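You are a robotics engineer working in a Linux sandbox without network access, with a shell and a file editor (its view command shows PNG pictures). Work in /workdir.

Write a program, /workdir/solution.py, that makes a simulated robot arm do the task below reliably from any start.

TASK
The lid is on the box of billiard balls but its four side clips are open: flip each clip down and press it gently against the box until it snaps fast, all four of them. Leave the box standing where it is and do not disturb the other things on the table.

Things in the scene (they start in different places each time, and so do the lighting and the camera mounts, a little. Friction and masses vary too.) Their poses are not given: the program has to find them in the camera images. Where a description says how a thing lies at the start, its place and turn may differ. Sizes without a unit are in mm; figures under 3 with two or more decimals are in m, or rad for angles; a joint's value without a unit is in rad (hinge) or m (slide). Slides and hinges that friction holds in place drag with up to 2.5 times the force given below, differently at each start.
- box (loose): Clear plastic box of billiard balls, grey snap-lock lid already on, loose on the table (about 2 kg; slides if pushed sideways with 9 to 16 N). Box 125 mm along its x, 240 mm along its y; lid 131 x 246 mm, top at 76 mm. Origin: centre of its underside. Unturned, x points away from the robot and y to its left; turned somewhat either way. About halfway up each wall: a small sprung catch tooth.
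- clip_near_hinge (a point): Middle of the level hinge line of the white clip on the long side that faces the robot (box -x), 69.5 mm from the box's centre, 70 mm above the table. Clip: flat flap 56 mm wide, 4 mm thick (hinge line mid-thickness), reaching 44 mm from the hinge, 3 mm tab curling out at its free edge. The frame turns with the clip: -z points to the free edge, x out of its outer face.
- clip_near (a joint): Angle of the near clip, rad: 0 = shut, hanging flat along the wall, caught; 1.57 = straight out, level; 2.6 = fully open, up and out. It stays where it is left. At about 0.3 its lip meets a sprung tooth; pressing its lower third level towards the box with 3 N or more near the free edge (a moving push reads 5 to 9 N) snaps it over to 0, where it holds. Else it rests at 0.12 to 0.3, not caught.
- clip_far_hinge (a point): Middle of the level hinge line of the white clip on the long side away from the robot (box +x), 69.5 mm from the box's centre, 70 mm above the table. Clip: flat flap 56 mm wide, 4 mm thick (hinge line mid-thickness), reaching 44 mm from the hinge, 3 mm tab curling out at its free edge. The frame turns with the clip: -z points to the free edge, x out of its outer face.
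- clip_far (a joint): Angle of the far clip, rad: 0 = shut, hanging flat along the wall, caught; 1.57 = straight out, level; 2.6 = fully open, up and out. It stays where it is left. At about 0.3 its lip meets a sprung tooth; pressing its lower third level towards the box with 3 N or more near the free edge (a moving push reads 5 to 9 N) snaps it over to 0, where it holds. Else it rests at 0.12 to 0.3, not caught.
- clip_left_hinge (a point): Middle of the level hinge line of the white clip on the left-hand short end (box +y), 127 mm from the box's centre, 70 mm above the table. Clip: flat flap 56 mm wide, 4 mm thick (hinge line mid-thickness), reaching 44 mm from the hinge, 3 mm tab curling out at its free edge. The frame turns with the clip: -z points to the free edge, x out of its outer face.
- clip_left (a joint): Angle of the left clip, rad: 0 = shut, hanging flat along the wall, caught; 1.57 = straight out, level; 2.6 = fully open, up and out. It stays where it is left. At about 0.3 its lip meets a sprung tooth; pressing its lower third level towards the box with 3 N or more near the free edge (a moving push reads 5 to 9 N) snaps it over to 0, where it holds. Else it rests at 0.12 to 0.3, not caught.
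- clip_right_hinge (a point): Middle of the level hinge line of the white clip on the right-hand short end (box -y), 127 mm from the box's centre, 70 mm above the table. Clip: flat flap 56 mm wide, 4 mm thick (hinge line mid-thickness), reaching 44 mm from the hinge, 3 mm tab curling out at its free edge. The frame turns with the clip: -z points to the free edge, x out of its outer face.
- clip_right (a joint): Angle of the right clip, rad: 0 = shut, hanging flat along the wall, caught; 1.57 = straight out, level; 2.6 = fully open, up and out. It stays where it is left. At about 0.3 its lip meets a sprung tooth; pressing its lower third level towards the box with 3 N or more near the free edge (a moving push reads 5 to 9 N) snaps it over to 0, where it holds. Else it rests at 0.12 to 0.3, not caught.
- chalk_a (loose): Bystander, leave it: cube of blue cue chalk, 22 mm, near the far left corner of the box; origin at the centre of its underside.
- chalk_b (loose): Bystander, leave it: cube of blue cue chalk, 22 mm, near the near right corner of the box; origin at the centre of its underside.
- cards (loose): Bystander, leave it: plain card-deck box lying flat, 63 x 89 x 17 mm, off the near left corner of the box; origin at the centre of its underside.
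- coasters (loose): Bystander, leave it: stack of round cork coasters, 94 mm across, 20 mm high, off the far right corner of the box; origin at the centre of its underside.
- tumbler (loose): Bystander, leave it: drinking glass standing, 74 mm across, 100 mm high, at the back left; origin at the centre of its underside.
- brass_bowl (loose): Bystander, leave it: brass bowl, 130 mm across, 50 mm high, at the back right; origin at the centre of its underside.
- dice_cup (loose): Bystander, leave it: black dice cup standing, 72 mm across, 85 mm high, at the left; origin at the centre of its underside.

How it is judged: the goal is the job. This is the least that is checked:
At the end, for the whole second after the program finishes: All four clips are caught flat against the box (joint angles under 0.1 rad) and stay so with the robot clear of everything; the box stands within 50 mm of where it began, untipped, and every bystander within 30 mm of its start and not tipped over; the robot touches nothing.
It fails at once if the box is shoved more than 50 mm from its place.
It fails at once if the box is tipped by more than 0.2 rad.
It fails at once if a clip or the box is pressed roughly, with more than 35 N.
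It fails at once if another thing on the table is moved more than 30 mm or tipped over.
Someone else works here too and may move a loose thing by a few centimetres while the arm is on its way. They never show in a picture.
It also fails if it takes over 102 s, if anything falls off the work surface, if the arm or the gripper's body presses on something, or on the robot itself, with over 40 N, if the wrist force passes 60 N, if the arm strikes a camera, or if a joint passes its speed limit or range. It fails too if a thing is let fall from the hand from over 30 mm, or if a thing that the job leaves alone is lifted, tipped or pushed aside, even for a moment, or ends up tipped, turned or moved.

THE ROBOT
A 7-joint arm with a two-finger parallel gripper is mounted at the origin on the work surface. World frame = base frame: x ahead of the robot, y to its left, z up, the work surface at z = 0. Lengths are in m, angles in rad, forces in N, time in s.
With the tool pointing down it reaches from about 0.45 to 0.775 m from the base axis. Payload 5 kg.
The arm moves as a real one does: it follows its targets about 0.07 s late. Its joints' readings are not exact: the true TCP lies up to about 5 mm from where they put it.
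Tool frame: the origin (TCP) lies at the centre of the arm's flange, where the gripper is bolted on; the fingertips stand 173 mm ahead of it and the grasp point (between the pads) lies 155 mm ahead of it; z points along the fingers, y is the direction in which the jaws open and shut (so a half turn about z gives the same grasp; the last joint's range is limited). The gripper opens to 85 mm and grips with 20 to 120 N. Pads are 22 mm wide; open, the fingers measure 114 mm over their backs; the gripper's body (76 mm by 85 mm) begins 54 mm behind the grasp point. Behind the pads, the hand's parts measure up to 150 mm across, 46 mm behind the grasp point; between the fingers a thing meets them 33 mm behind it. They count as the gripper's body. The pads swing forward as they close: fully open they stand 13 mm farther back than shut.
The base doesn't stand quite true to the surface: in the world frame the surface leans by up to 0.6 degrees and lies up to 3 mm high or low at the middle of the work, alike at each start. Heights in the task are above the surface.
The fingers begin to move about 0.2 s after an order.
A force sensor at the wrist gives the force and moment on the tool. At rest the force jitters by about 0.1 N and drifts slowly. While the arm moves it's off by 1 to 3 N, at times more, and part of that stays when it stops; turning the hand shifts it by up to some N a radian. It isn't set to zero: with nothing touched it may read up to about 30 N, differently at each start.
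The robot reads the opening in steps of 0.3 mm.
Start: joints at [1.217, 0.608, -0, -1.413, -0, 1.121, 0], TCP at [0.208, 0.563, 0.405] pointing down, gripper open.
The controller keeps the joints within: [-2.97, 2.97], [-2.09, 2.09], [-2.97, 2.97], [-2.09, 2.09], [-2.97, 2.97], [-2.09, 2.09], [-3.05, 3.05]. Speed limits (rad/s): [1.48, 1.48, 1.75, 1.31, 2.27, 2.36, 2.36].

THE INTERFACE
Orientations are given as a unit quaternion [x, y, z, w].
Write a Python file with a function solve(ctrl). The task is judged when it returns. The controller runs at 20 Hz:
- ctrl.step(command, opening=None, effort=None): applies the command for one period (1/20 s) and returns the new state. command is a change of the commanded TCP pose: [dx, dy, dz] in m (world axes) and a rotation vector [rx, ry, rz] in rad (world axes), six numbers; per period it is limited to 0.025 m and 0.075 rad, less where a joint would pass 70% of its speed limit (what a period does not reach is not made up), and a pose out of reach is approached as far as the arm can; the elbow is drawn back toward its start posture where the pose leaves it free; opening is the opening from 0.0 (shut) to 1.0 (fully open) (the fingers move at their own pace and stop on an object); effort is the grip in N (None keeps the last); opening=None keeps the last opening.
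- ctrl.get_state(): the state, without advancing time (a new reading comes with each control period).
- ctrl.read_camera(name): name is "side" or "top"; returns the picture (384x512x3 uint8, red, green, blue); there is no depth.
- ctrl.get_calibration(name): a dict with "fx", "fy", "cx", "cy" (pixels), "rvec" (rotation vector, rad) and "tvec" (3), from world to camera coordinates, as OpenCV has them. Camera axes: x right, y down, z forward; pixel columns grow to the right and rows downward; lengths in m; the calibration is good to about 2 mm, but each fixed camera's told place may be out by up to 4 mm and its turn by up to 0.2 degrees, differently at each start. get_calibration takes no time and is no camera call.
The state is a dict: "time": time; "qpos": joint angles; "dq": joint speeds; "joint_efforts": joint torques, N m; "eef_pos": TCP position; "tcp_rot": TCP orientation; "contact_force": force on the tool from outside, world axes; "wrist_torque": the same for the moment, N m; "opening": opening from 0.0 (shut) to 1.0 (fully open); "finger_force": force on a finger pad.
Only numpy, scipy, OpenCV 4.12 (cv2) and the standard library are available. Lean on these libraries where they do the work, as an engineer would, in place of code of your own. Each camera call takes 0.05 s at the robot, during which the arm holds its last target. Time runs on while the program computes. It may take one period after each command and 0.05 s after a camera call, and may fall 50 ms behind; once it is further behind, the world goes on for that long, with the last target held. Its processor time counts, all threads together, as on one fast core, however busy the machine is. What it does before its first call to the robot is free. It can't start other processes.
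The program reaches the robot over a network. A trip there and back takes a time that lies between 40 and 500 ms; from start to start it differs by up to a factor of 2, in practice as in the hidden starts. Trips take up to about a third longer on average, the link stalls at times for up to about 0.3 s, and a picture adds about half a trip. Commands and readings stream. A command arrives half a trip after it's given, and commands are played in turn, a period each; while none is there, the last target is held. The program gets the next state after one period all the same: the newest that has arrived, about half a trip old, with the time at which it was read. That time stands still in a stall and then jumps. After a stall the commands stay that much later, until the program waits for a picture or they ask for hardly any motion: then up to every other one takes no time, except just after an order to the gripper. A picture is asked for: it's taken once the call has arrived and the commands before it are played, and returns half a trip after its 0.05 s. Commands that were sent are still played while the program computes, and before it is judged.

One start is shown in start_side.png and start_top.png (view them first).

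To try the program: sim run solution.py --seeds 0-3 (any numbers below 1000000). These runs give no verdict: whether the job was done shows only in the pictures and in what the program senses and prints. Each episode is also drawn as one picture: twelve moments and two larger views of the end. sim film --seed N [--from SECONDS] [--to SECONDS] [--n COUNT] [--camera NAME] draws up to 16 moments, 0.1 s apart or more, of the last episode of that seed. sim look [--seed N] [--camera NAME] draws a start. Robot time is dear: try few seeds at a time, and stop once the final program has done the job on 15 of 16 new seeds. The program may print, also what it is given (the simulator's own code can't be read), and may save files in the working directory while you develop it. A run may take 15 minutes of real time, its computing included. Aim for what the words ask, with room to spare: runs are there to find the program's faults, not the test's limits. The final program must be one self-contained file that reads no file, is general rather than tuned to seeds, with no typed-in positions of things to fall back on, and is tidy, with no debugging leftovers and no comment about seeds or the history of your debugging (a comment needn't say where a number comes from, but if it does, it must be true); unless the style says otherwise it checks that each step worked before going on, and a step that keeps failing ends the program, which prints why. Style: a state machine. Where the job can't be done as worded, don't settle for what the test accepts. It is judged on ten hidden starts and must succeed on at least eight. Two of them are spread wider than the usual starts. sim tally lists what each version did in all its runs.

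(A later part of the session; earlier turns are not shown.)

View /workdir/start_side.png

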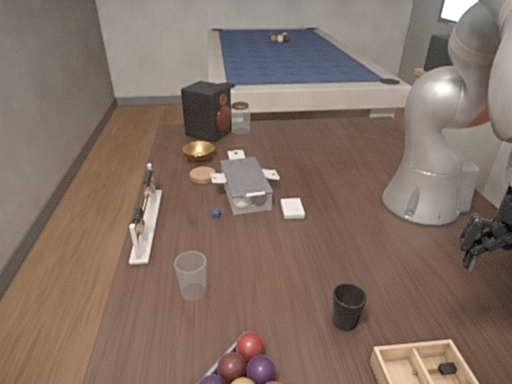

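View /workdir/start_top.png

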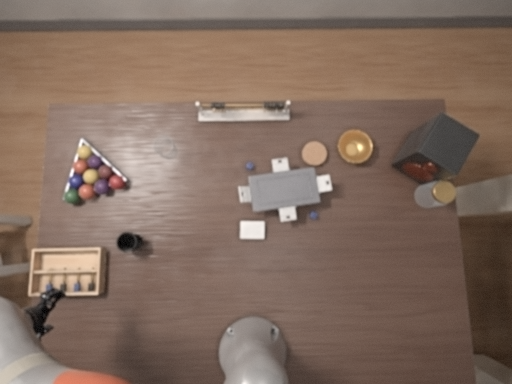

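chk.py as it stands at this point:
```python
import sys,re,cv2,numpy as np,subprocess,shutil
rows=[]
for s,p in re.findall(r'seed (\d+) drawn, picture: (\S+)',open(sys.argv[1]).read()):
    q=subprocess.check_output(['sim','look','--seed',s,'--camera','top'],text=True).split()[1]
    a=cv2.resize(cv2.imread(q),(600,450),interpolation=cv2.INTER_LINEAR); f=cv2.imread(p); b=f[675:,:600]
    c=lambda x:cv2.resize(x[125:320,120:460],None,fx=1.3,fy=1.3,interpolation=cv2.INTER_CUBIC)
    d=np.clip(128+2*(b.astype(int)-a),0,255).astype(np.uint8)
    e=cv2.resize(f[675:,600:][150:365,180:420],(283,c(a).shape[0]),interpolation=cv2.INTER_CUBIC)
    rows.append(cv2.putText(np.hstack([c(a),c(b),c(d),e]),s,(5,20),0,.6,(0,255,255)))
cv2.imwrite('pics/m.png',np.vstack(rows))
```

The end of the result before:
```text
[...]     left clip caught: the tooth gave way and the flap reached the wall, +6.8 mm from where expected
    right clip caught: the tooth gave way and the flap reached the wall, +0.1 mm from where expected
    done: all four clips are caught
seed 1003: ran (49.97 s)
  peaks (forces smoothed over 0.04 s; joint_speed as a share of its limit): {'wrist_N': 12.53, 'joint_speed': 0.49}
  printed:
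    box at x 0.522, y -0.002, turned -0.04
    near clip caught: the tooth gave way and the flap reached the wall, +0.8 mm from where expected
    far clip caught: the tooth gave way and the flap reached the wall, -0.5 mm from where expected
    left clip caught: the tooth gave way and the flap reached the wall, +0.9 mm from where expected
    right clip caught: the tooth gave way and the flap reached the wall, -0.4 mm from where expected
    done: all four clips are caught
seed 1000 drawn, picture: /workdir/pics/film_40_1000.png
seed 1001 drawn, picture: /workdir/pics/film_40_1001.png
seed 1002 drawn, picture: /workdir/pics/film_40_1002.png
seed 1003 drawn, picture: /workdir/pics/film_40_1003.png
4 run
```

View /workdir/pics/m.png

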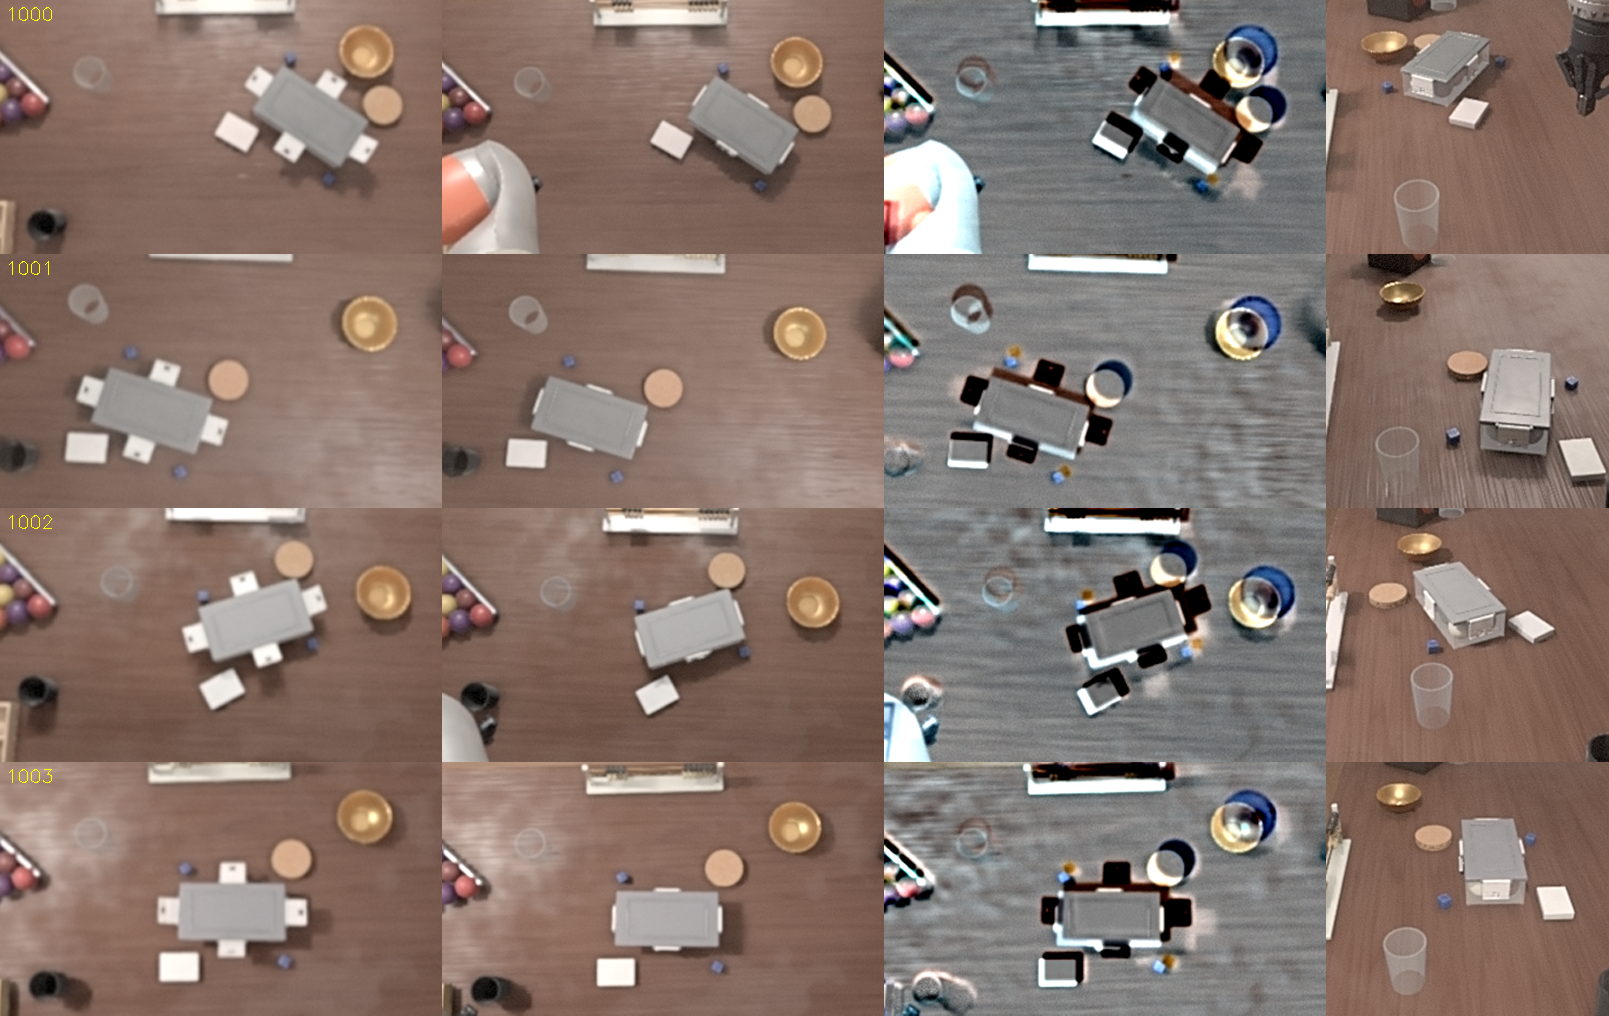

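```bash
cd /workdir; python3 - <<'E'
s=open('chk.py').read()
s=s.replace("    c=lambda x","""    g=lambda x:cv2.cvtColor(x,cv2.COLOR_BGR2GRAY)
    sf=cv2.SIFT_create(contrastThreshold=0.02);k1,d1=sf.detectAndCompute(g(a),None);k2,d2=sf.detectAndCompute(g(b),None)
    m=cv2.BFMatcher(crossCheck=True).match(d1,d2)
    H=cv2.findHomography(np.float32([k1[x.queryIdx].pt for x in m]),np.float32([k2[x.trainIdx].pt for x in m]),cv2.RANSAC,1.5)[0]
    a=cv2.warpPerspective(a,H,(600,450))
    c=lambda x""").replace("'pics/m.png'","sys.argv[2]")
open('chk.py','w').write(s)
E
sim run solution.py --seeds 1004-1009 > f2.txt; sed 's/caught: the tooth gave way and the flap reached the wall/snap/' f2.txt; python3 chk.py f1.txt pics/c1.png; python3 chk.py f2.txt pics/c2.png
```

View /workdir/pics/c1.png

View /workdir/pics/c2.png

```text
seed 1004: ran (50.35 s)
  peaks (forces smoothed over 0.04 s; joint_speed as a share of its limit): {'wrist_N': 10.55, 'joint_speed': 0.5}
  printed:
    box at x 0.544, y -0.074, turned 0.22
    near clip snap, -5.9 mm from where expected
    far clip snap, -1.1 mm from where expected
    left clip snap, +7.5 mm from where expected
    right clip snap, -0.1 mm from where expected
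    done: all four clips are caught
seed 1005: ran (55.23 s)
  peaks (forces smoothed over 0.04 s; joint_speed as a share of its limit): {'wrist_N': 12.5, 'joint_speed': 0.44}
  printed:
    box at x 0.504, y 0.110, turned 0.45
    near clip snap, -6.4 mm from where expected
    far clip snap, -1.5 mm from where expected
    right clip snap, -4.3 mm from where expected
    left clip snap, -0.3 mm from where expected
    done: all four clips are caught
seed 1006: ran (59.06 s)
  peaks (forces smoothed over 0.04 s; joint_speed as a share of its limit): {'wrist_N': 11.11, 'joint_speed': 0.53}
  printed:
    box at x 0.522, y -0.178, turned -0.12
    near clip snap, -2.2 mm from where expected
    far clip snap, -0.9 mm from where expected
    left clip snap, +2.7 mm from where expected
    right clip snap, -0.2 mm from where expected
    done: all four clips are caught
seed 1007: ran (51.98 s)
  peaks (forces smoothed over 0.04 s; joint_speed as a share of its limit): {'wrist_N': 10.84, 'joint_speed': 0.5}
  printed:
    box at x 0.546, y -0.172, turned 0.24
    near clip snap, -5.3 mm from where expected
    far clip snap, -1.1 mm from where expected
    left clip snap, +3.7 mm from where expected
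    right clip snap, +0.0 mm from where expected
    done: all four clips are caught
seed 1008: ran (52.48 s)
  peaks (forces smoothed over 0.04 s; joint_speed as a share of its limit): {'wrist_N': 10.61, 'joint_speed': 0.53}
  printed:
    box at x 0.574, y 0.040, turned 0.38
    near clip snap, +2.6 mm from where expected
    far clip snap, -1.1 mm from where expected
    right clip snap, -4.3 mm from where expected
    left clip snap, -0.2 mm from where expected
    done: all four clips are caught
seed 1009: ran (51.68 s)
  peaks (forces smoothed over 0.04 s; joint_speed as a share of its limit): {'wrist_N': 11.35, 'joint_speed': 0.53}
  printed:
    box at x 0.584, y -0.029, turned 0.45
    near clip snap, -5.6 mm from where expected
    far clip snap, -1.2 mm from where expected
    left clip snap, +2.5 mm from where expected
    right clip snap, +0.1 mm from where expected
    done: all four clips are caught
seed 1004 drawn, picture: /workdir/pics/film_46_1004.png
seed 1005 drawn, picture: /workdir/pics/film_46_1005.png
seed 1006 drawn, picture: /workdir/pics/film_46_1006.png
seed 1007 drawn, picture: /workdir/pics/film_46_1007.png
seed 1008 drawn, picture: /workdir/pics/film_46_1008.png
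seed 1009 drawn, picture: /workdir/pics/film_46_1009.png
6 run
```

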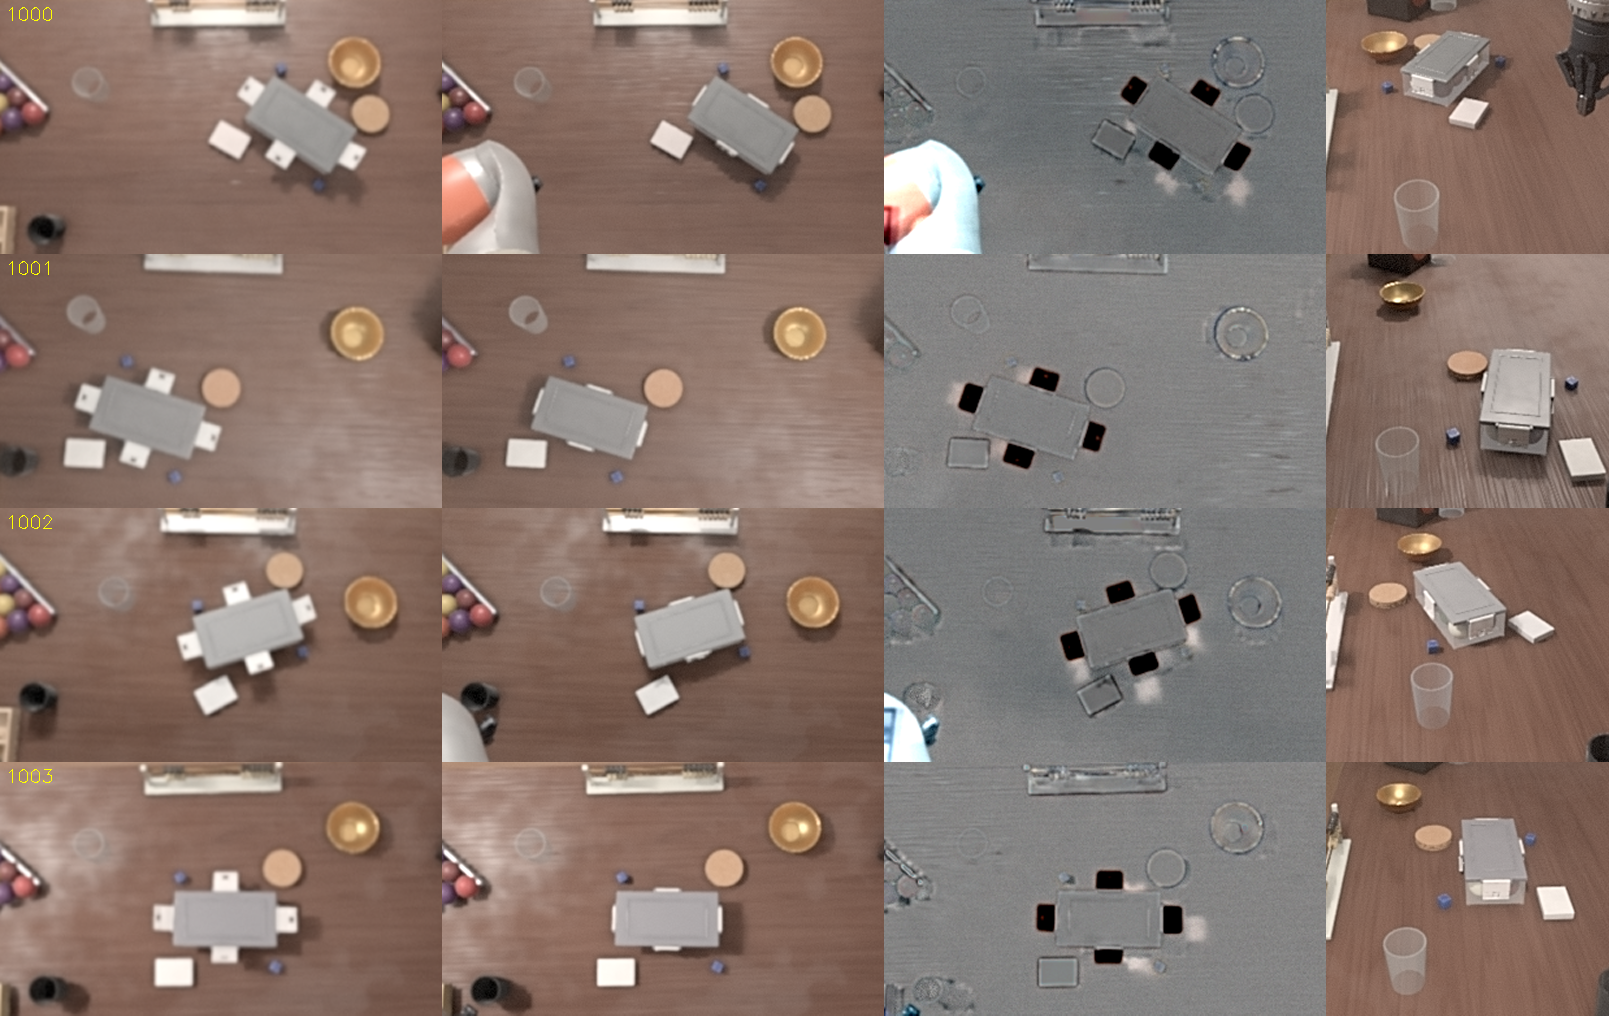

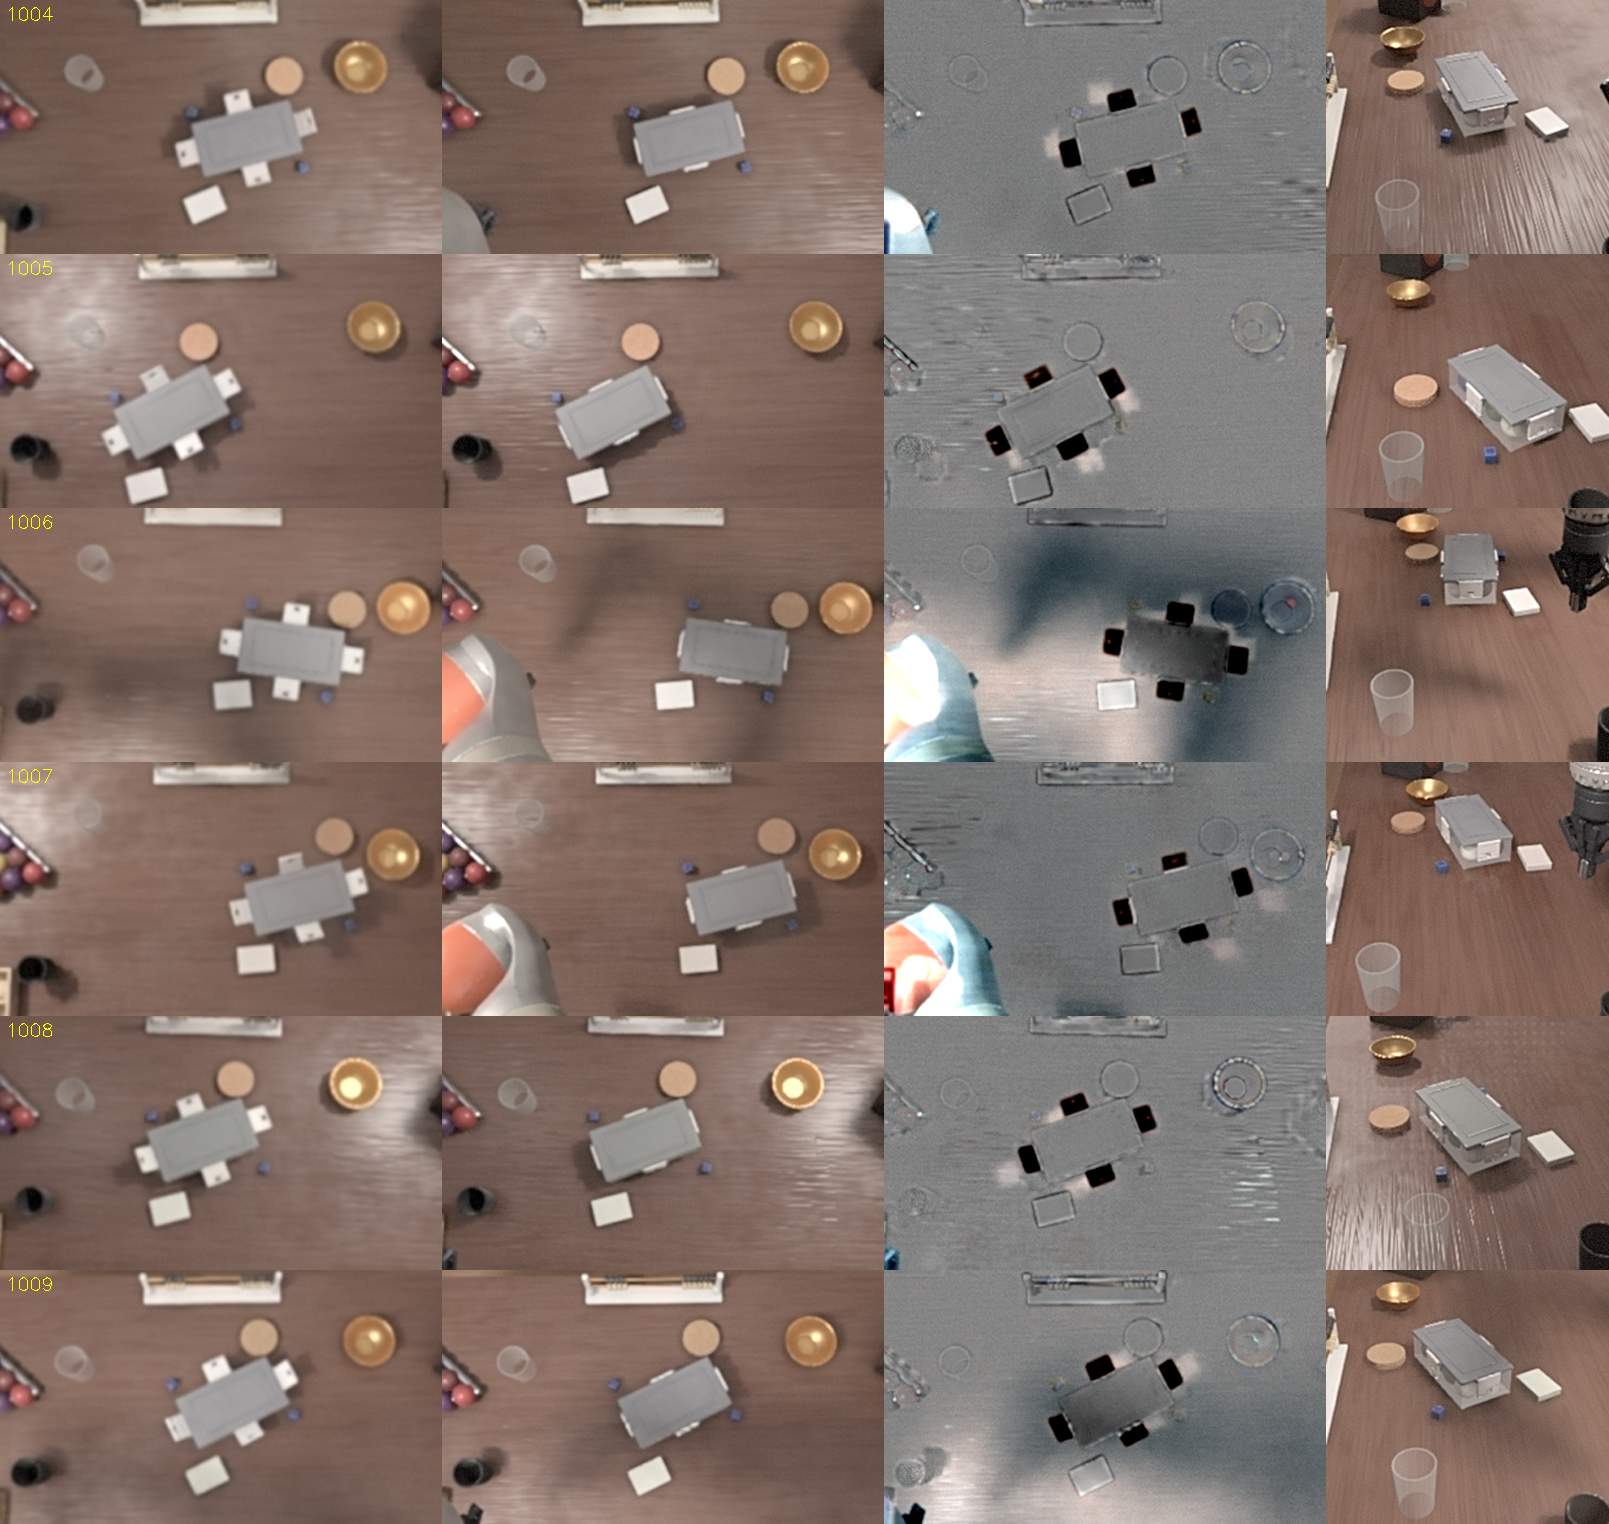

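```bash
cd /workdir; sim run solution.py --seeds 1010-1015 > f3.txt; sed 's/caught: the tooth gave way and the flap reached the wall/snap/' f3.txt; python3 chk.py f3.txt pics/c3.png; sim tally | tail -30
```

View /workdir/pics/c3.png

```text
seed 1010: ran (50.58 s)
  peaks (forces smoothed over 0.04 s; joint_speed as a share of its limit): {'wrist_N': 9.9, 'joint_speed': 0.58}
  printed:
    box at x 0.537, y 0.224, turned 0.47
    near clip snap, -4.9 mm from where expected
    far clip snap, -1.1 mm from where expected
    right clip snap, -3.0 mm from where expected
    left clip snap, -0.4 mm from where expected
    done: all four clips are caught
seed 1011: ran (50.63 s)
  peaks (forces smoothed over 0.04 s; joint_speed as a share of its limit): {'wrist_N': 10.55, 'joint_speed': 0.61}
  printed:
    box at x 0.609, y -0.080, turned 0.03
    near clip snap, +3.5 mm from where expected
    far clip snap, -1.0 mm from where expected
    left clip snap, +1.9 mm from where expected
    right clip snap, -0.2 mm from where expected
    done: all four clips are caught
seed 1012: ran (54.2 s)
  peaks (forces smoothed over 0.04 s; joint_speed as a share of its limit): {'wrist_N': 10.98, 'joint_speed': 0.41}
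  printed:
    box at x 0.494, y 0.121, turned -0.06
    near clip snap, +5.7 mm from where expected
    far clip snap, -0.1 mm from where expected
    right clip snap, -4.2 mm from where expected
    left clip snap, -0.5 mm from where expected
    done: all four clips are caught
seed 1013: ran (49.43 s)
  peaks (forces smoothed over 0.04 s; joint_speed as a share of its limit): {'wrist_N': 10.08, 'joint_speed': 0.56}
  printed:
    box at x 0.570, y 0.046, turned 0.07
    near clip snap, -0.9 mm from where expected
    far clip snap, -0.9 mm from where expected
    right clip snap, -1.3 mm from where expected
    left clip snap, -0.4 mm from where expected
    done: all four clips are caught
seed 1014: ran (51.13 s)
  peaks (forces smoothed over 0.04 s; joint_speed as a share of its limit): {'wrist_N': 11.54, 'joint_speed': 0.6}
  printed:
    box at x 0.584, y 0.230, turned 0.01
    near clip snap, -0.9 mm from where expected
    far clip snap, -0.5 mm from where expected
    right clip snap, -1.7 mm from where expected
    left clip snap, -1.0 mm from where expected
    done: all four clips are caught
seed 1015: ran (55.88 s)
  peaks (forces smoothed over 0.04 s; joint_speed as a share of its limit): {'wrist_N': 11.15, 'joint_speed': 0.65}
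  printed:
    box at x 0.630, y -0.156, turned -0.61
    near clip snap, -3.8 mm from where expected
    far clip snap, -0.5 mm from where expected
    left clip snap, +2.1 mm from where expected
    right clip snap, -1.1 mm from where expected
    done: all four clips are caught
seed 1010 drawn, picture: /workdir/pics/film_52_1010.png
seed 1011 drawn, picture: /workdir/pics/film_52_1011.png
seed 1012 drawn, picture: /workdir/pics/film_52_1012.png
seed 1013 drawn, picture: /workdir/pics/film_52_1013.png
seed 1014 drawn, picture: /workdir/pics/film_52_1014.png
seed 1015 drawn, picture: /workdir/pics/film_52_1015.png
6 run
version 1, probe.py: 2 runs, on seeds 0-1; peak wrist force 0 N, highest fall 0 mm, largest shift of a thing to be left alone 0 mm
version 2, probe.py: 24 runs, on seeds 0-23; peak wrist force 0 N, highest fall 0 mm, largest shift of a thing to be left alone 0 mm
version 3, probe.py: 1 runs, on seeds 1; peak wrist force 1 N, highest fall 0 mm, largest shift of a thing to be left alone 0 mm
version 4, exp.py: 1 runs, on seeds 0; peak wrist force 50 N, highest fall 0 mm, largest shift of a thing to be left alone 0 mm
version 5, exp2.py: 1 runs, on seeds 0; peak wrist force 26 N, highest fall 0 mm, largest shift of a thing to be left alone 0 mm
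version 6, devrun.py: 2 runs, on seeds 12,85; peak wrist force 11 N, highest fall 0 mm, largest shift of a thing to be left alone 0 mm
version 7, devrun.py: 4 runs, on seeds 23,39,108,116; peak wrist force 14 N, highest fall 0 mm, largest shift of a thing to be left alone 0 mm
version 8, devrun.py: 1 runs, on seeds 3; peak wrist force 12 N, highest fall 0 mm, largest shift of a thing to be left alone 1 mm
version 9, solution.py as it stands: 16 runs, on seeds 1000-1015; peak wrist force 14 N, highest fall 0 mm, largest shift of a thing to be left alone 0 mm
```

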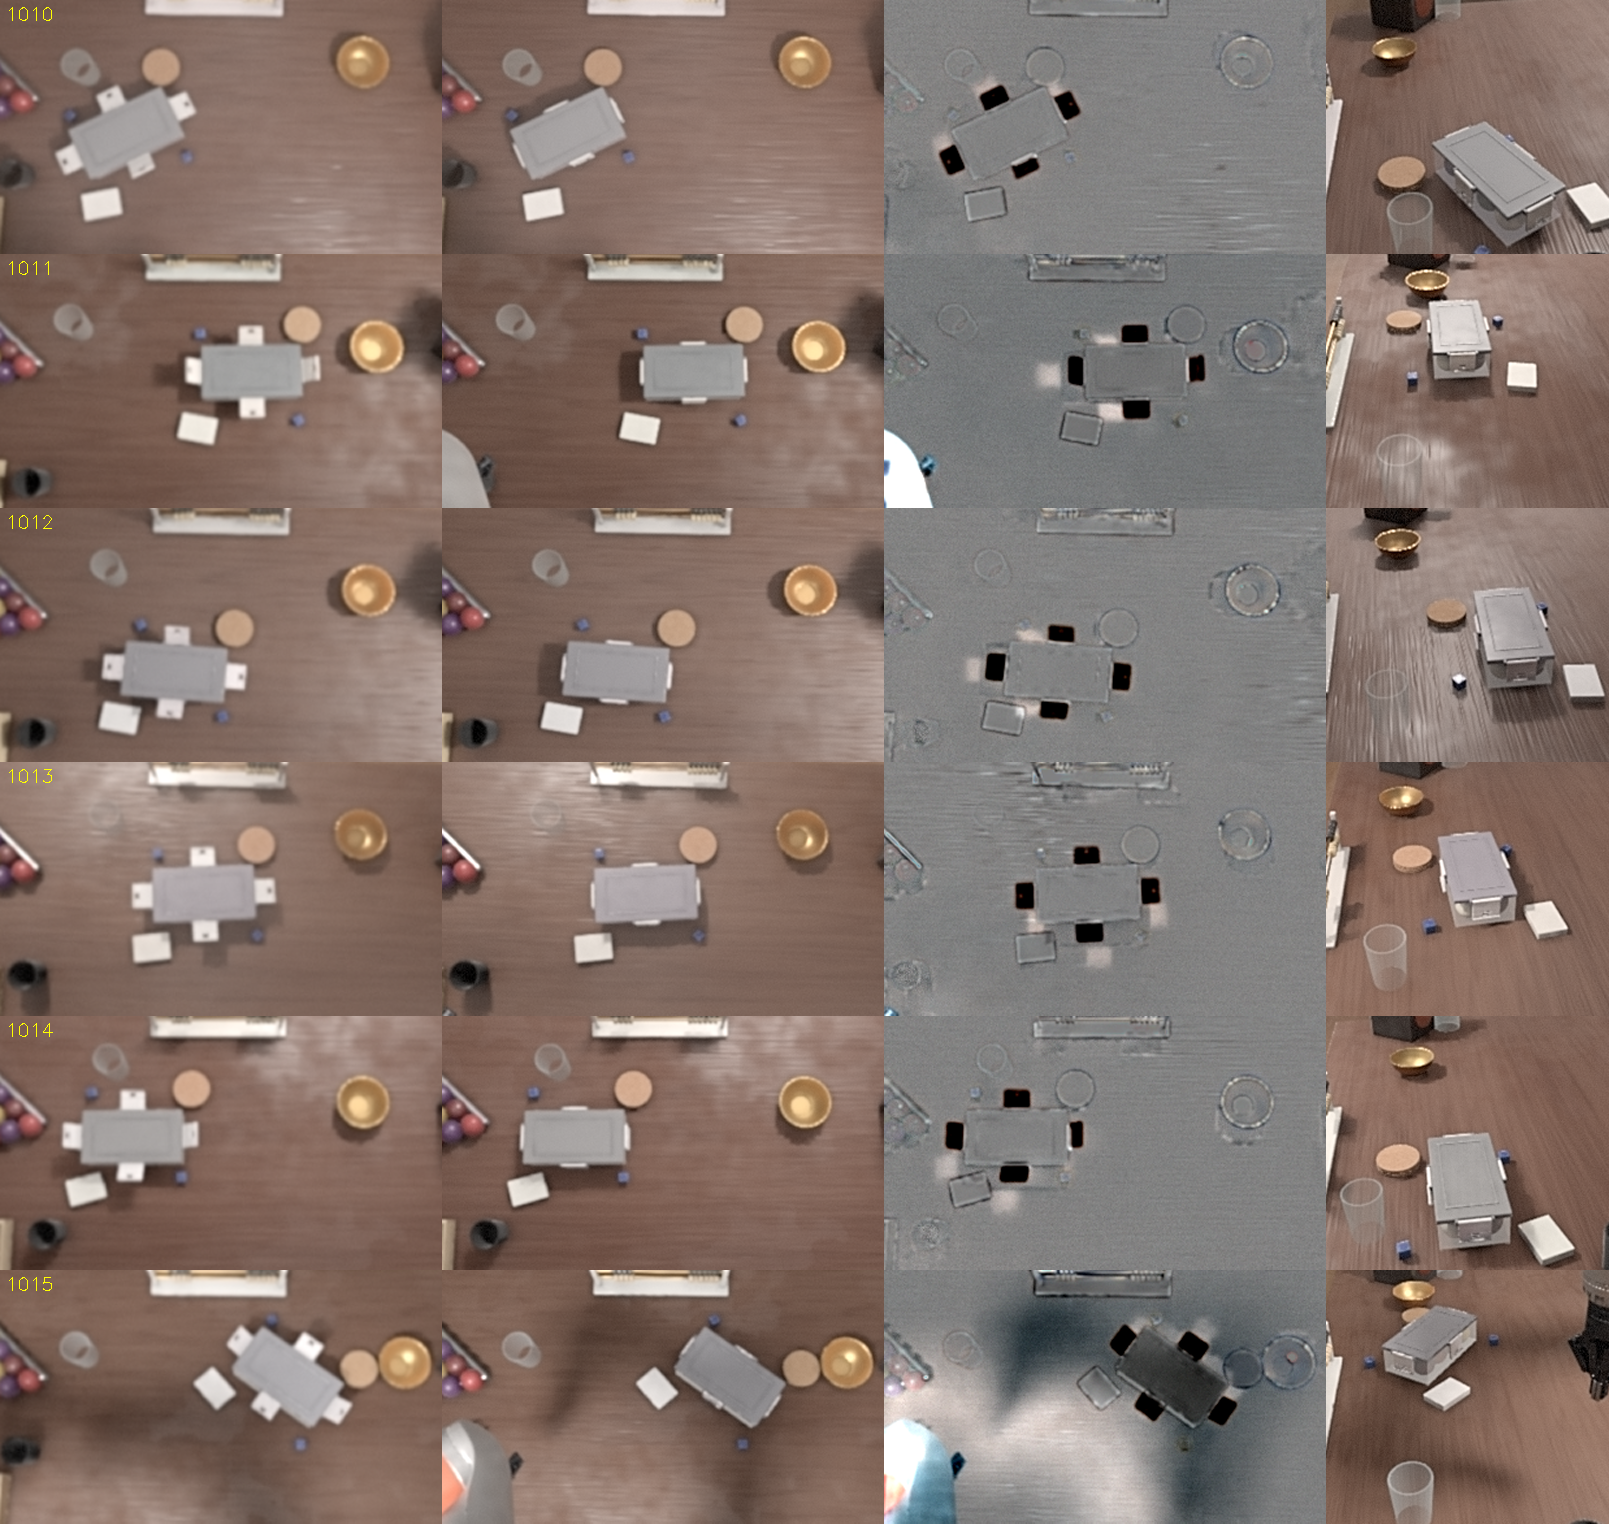

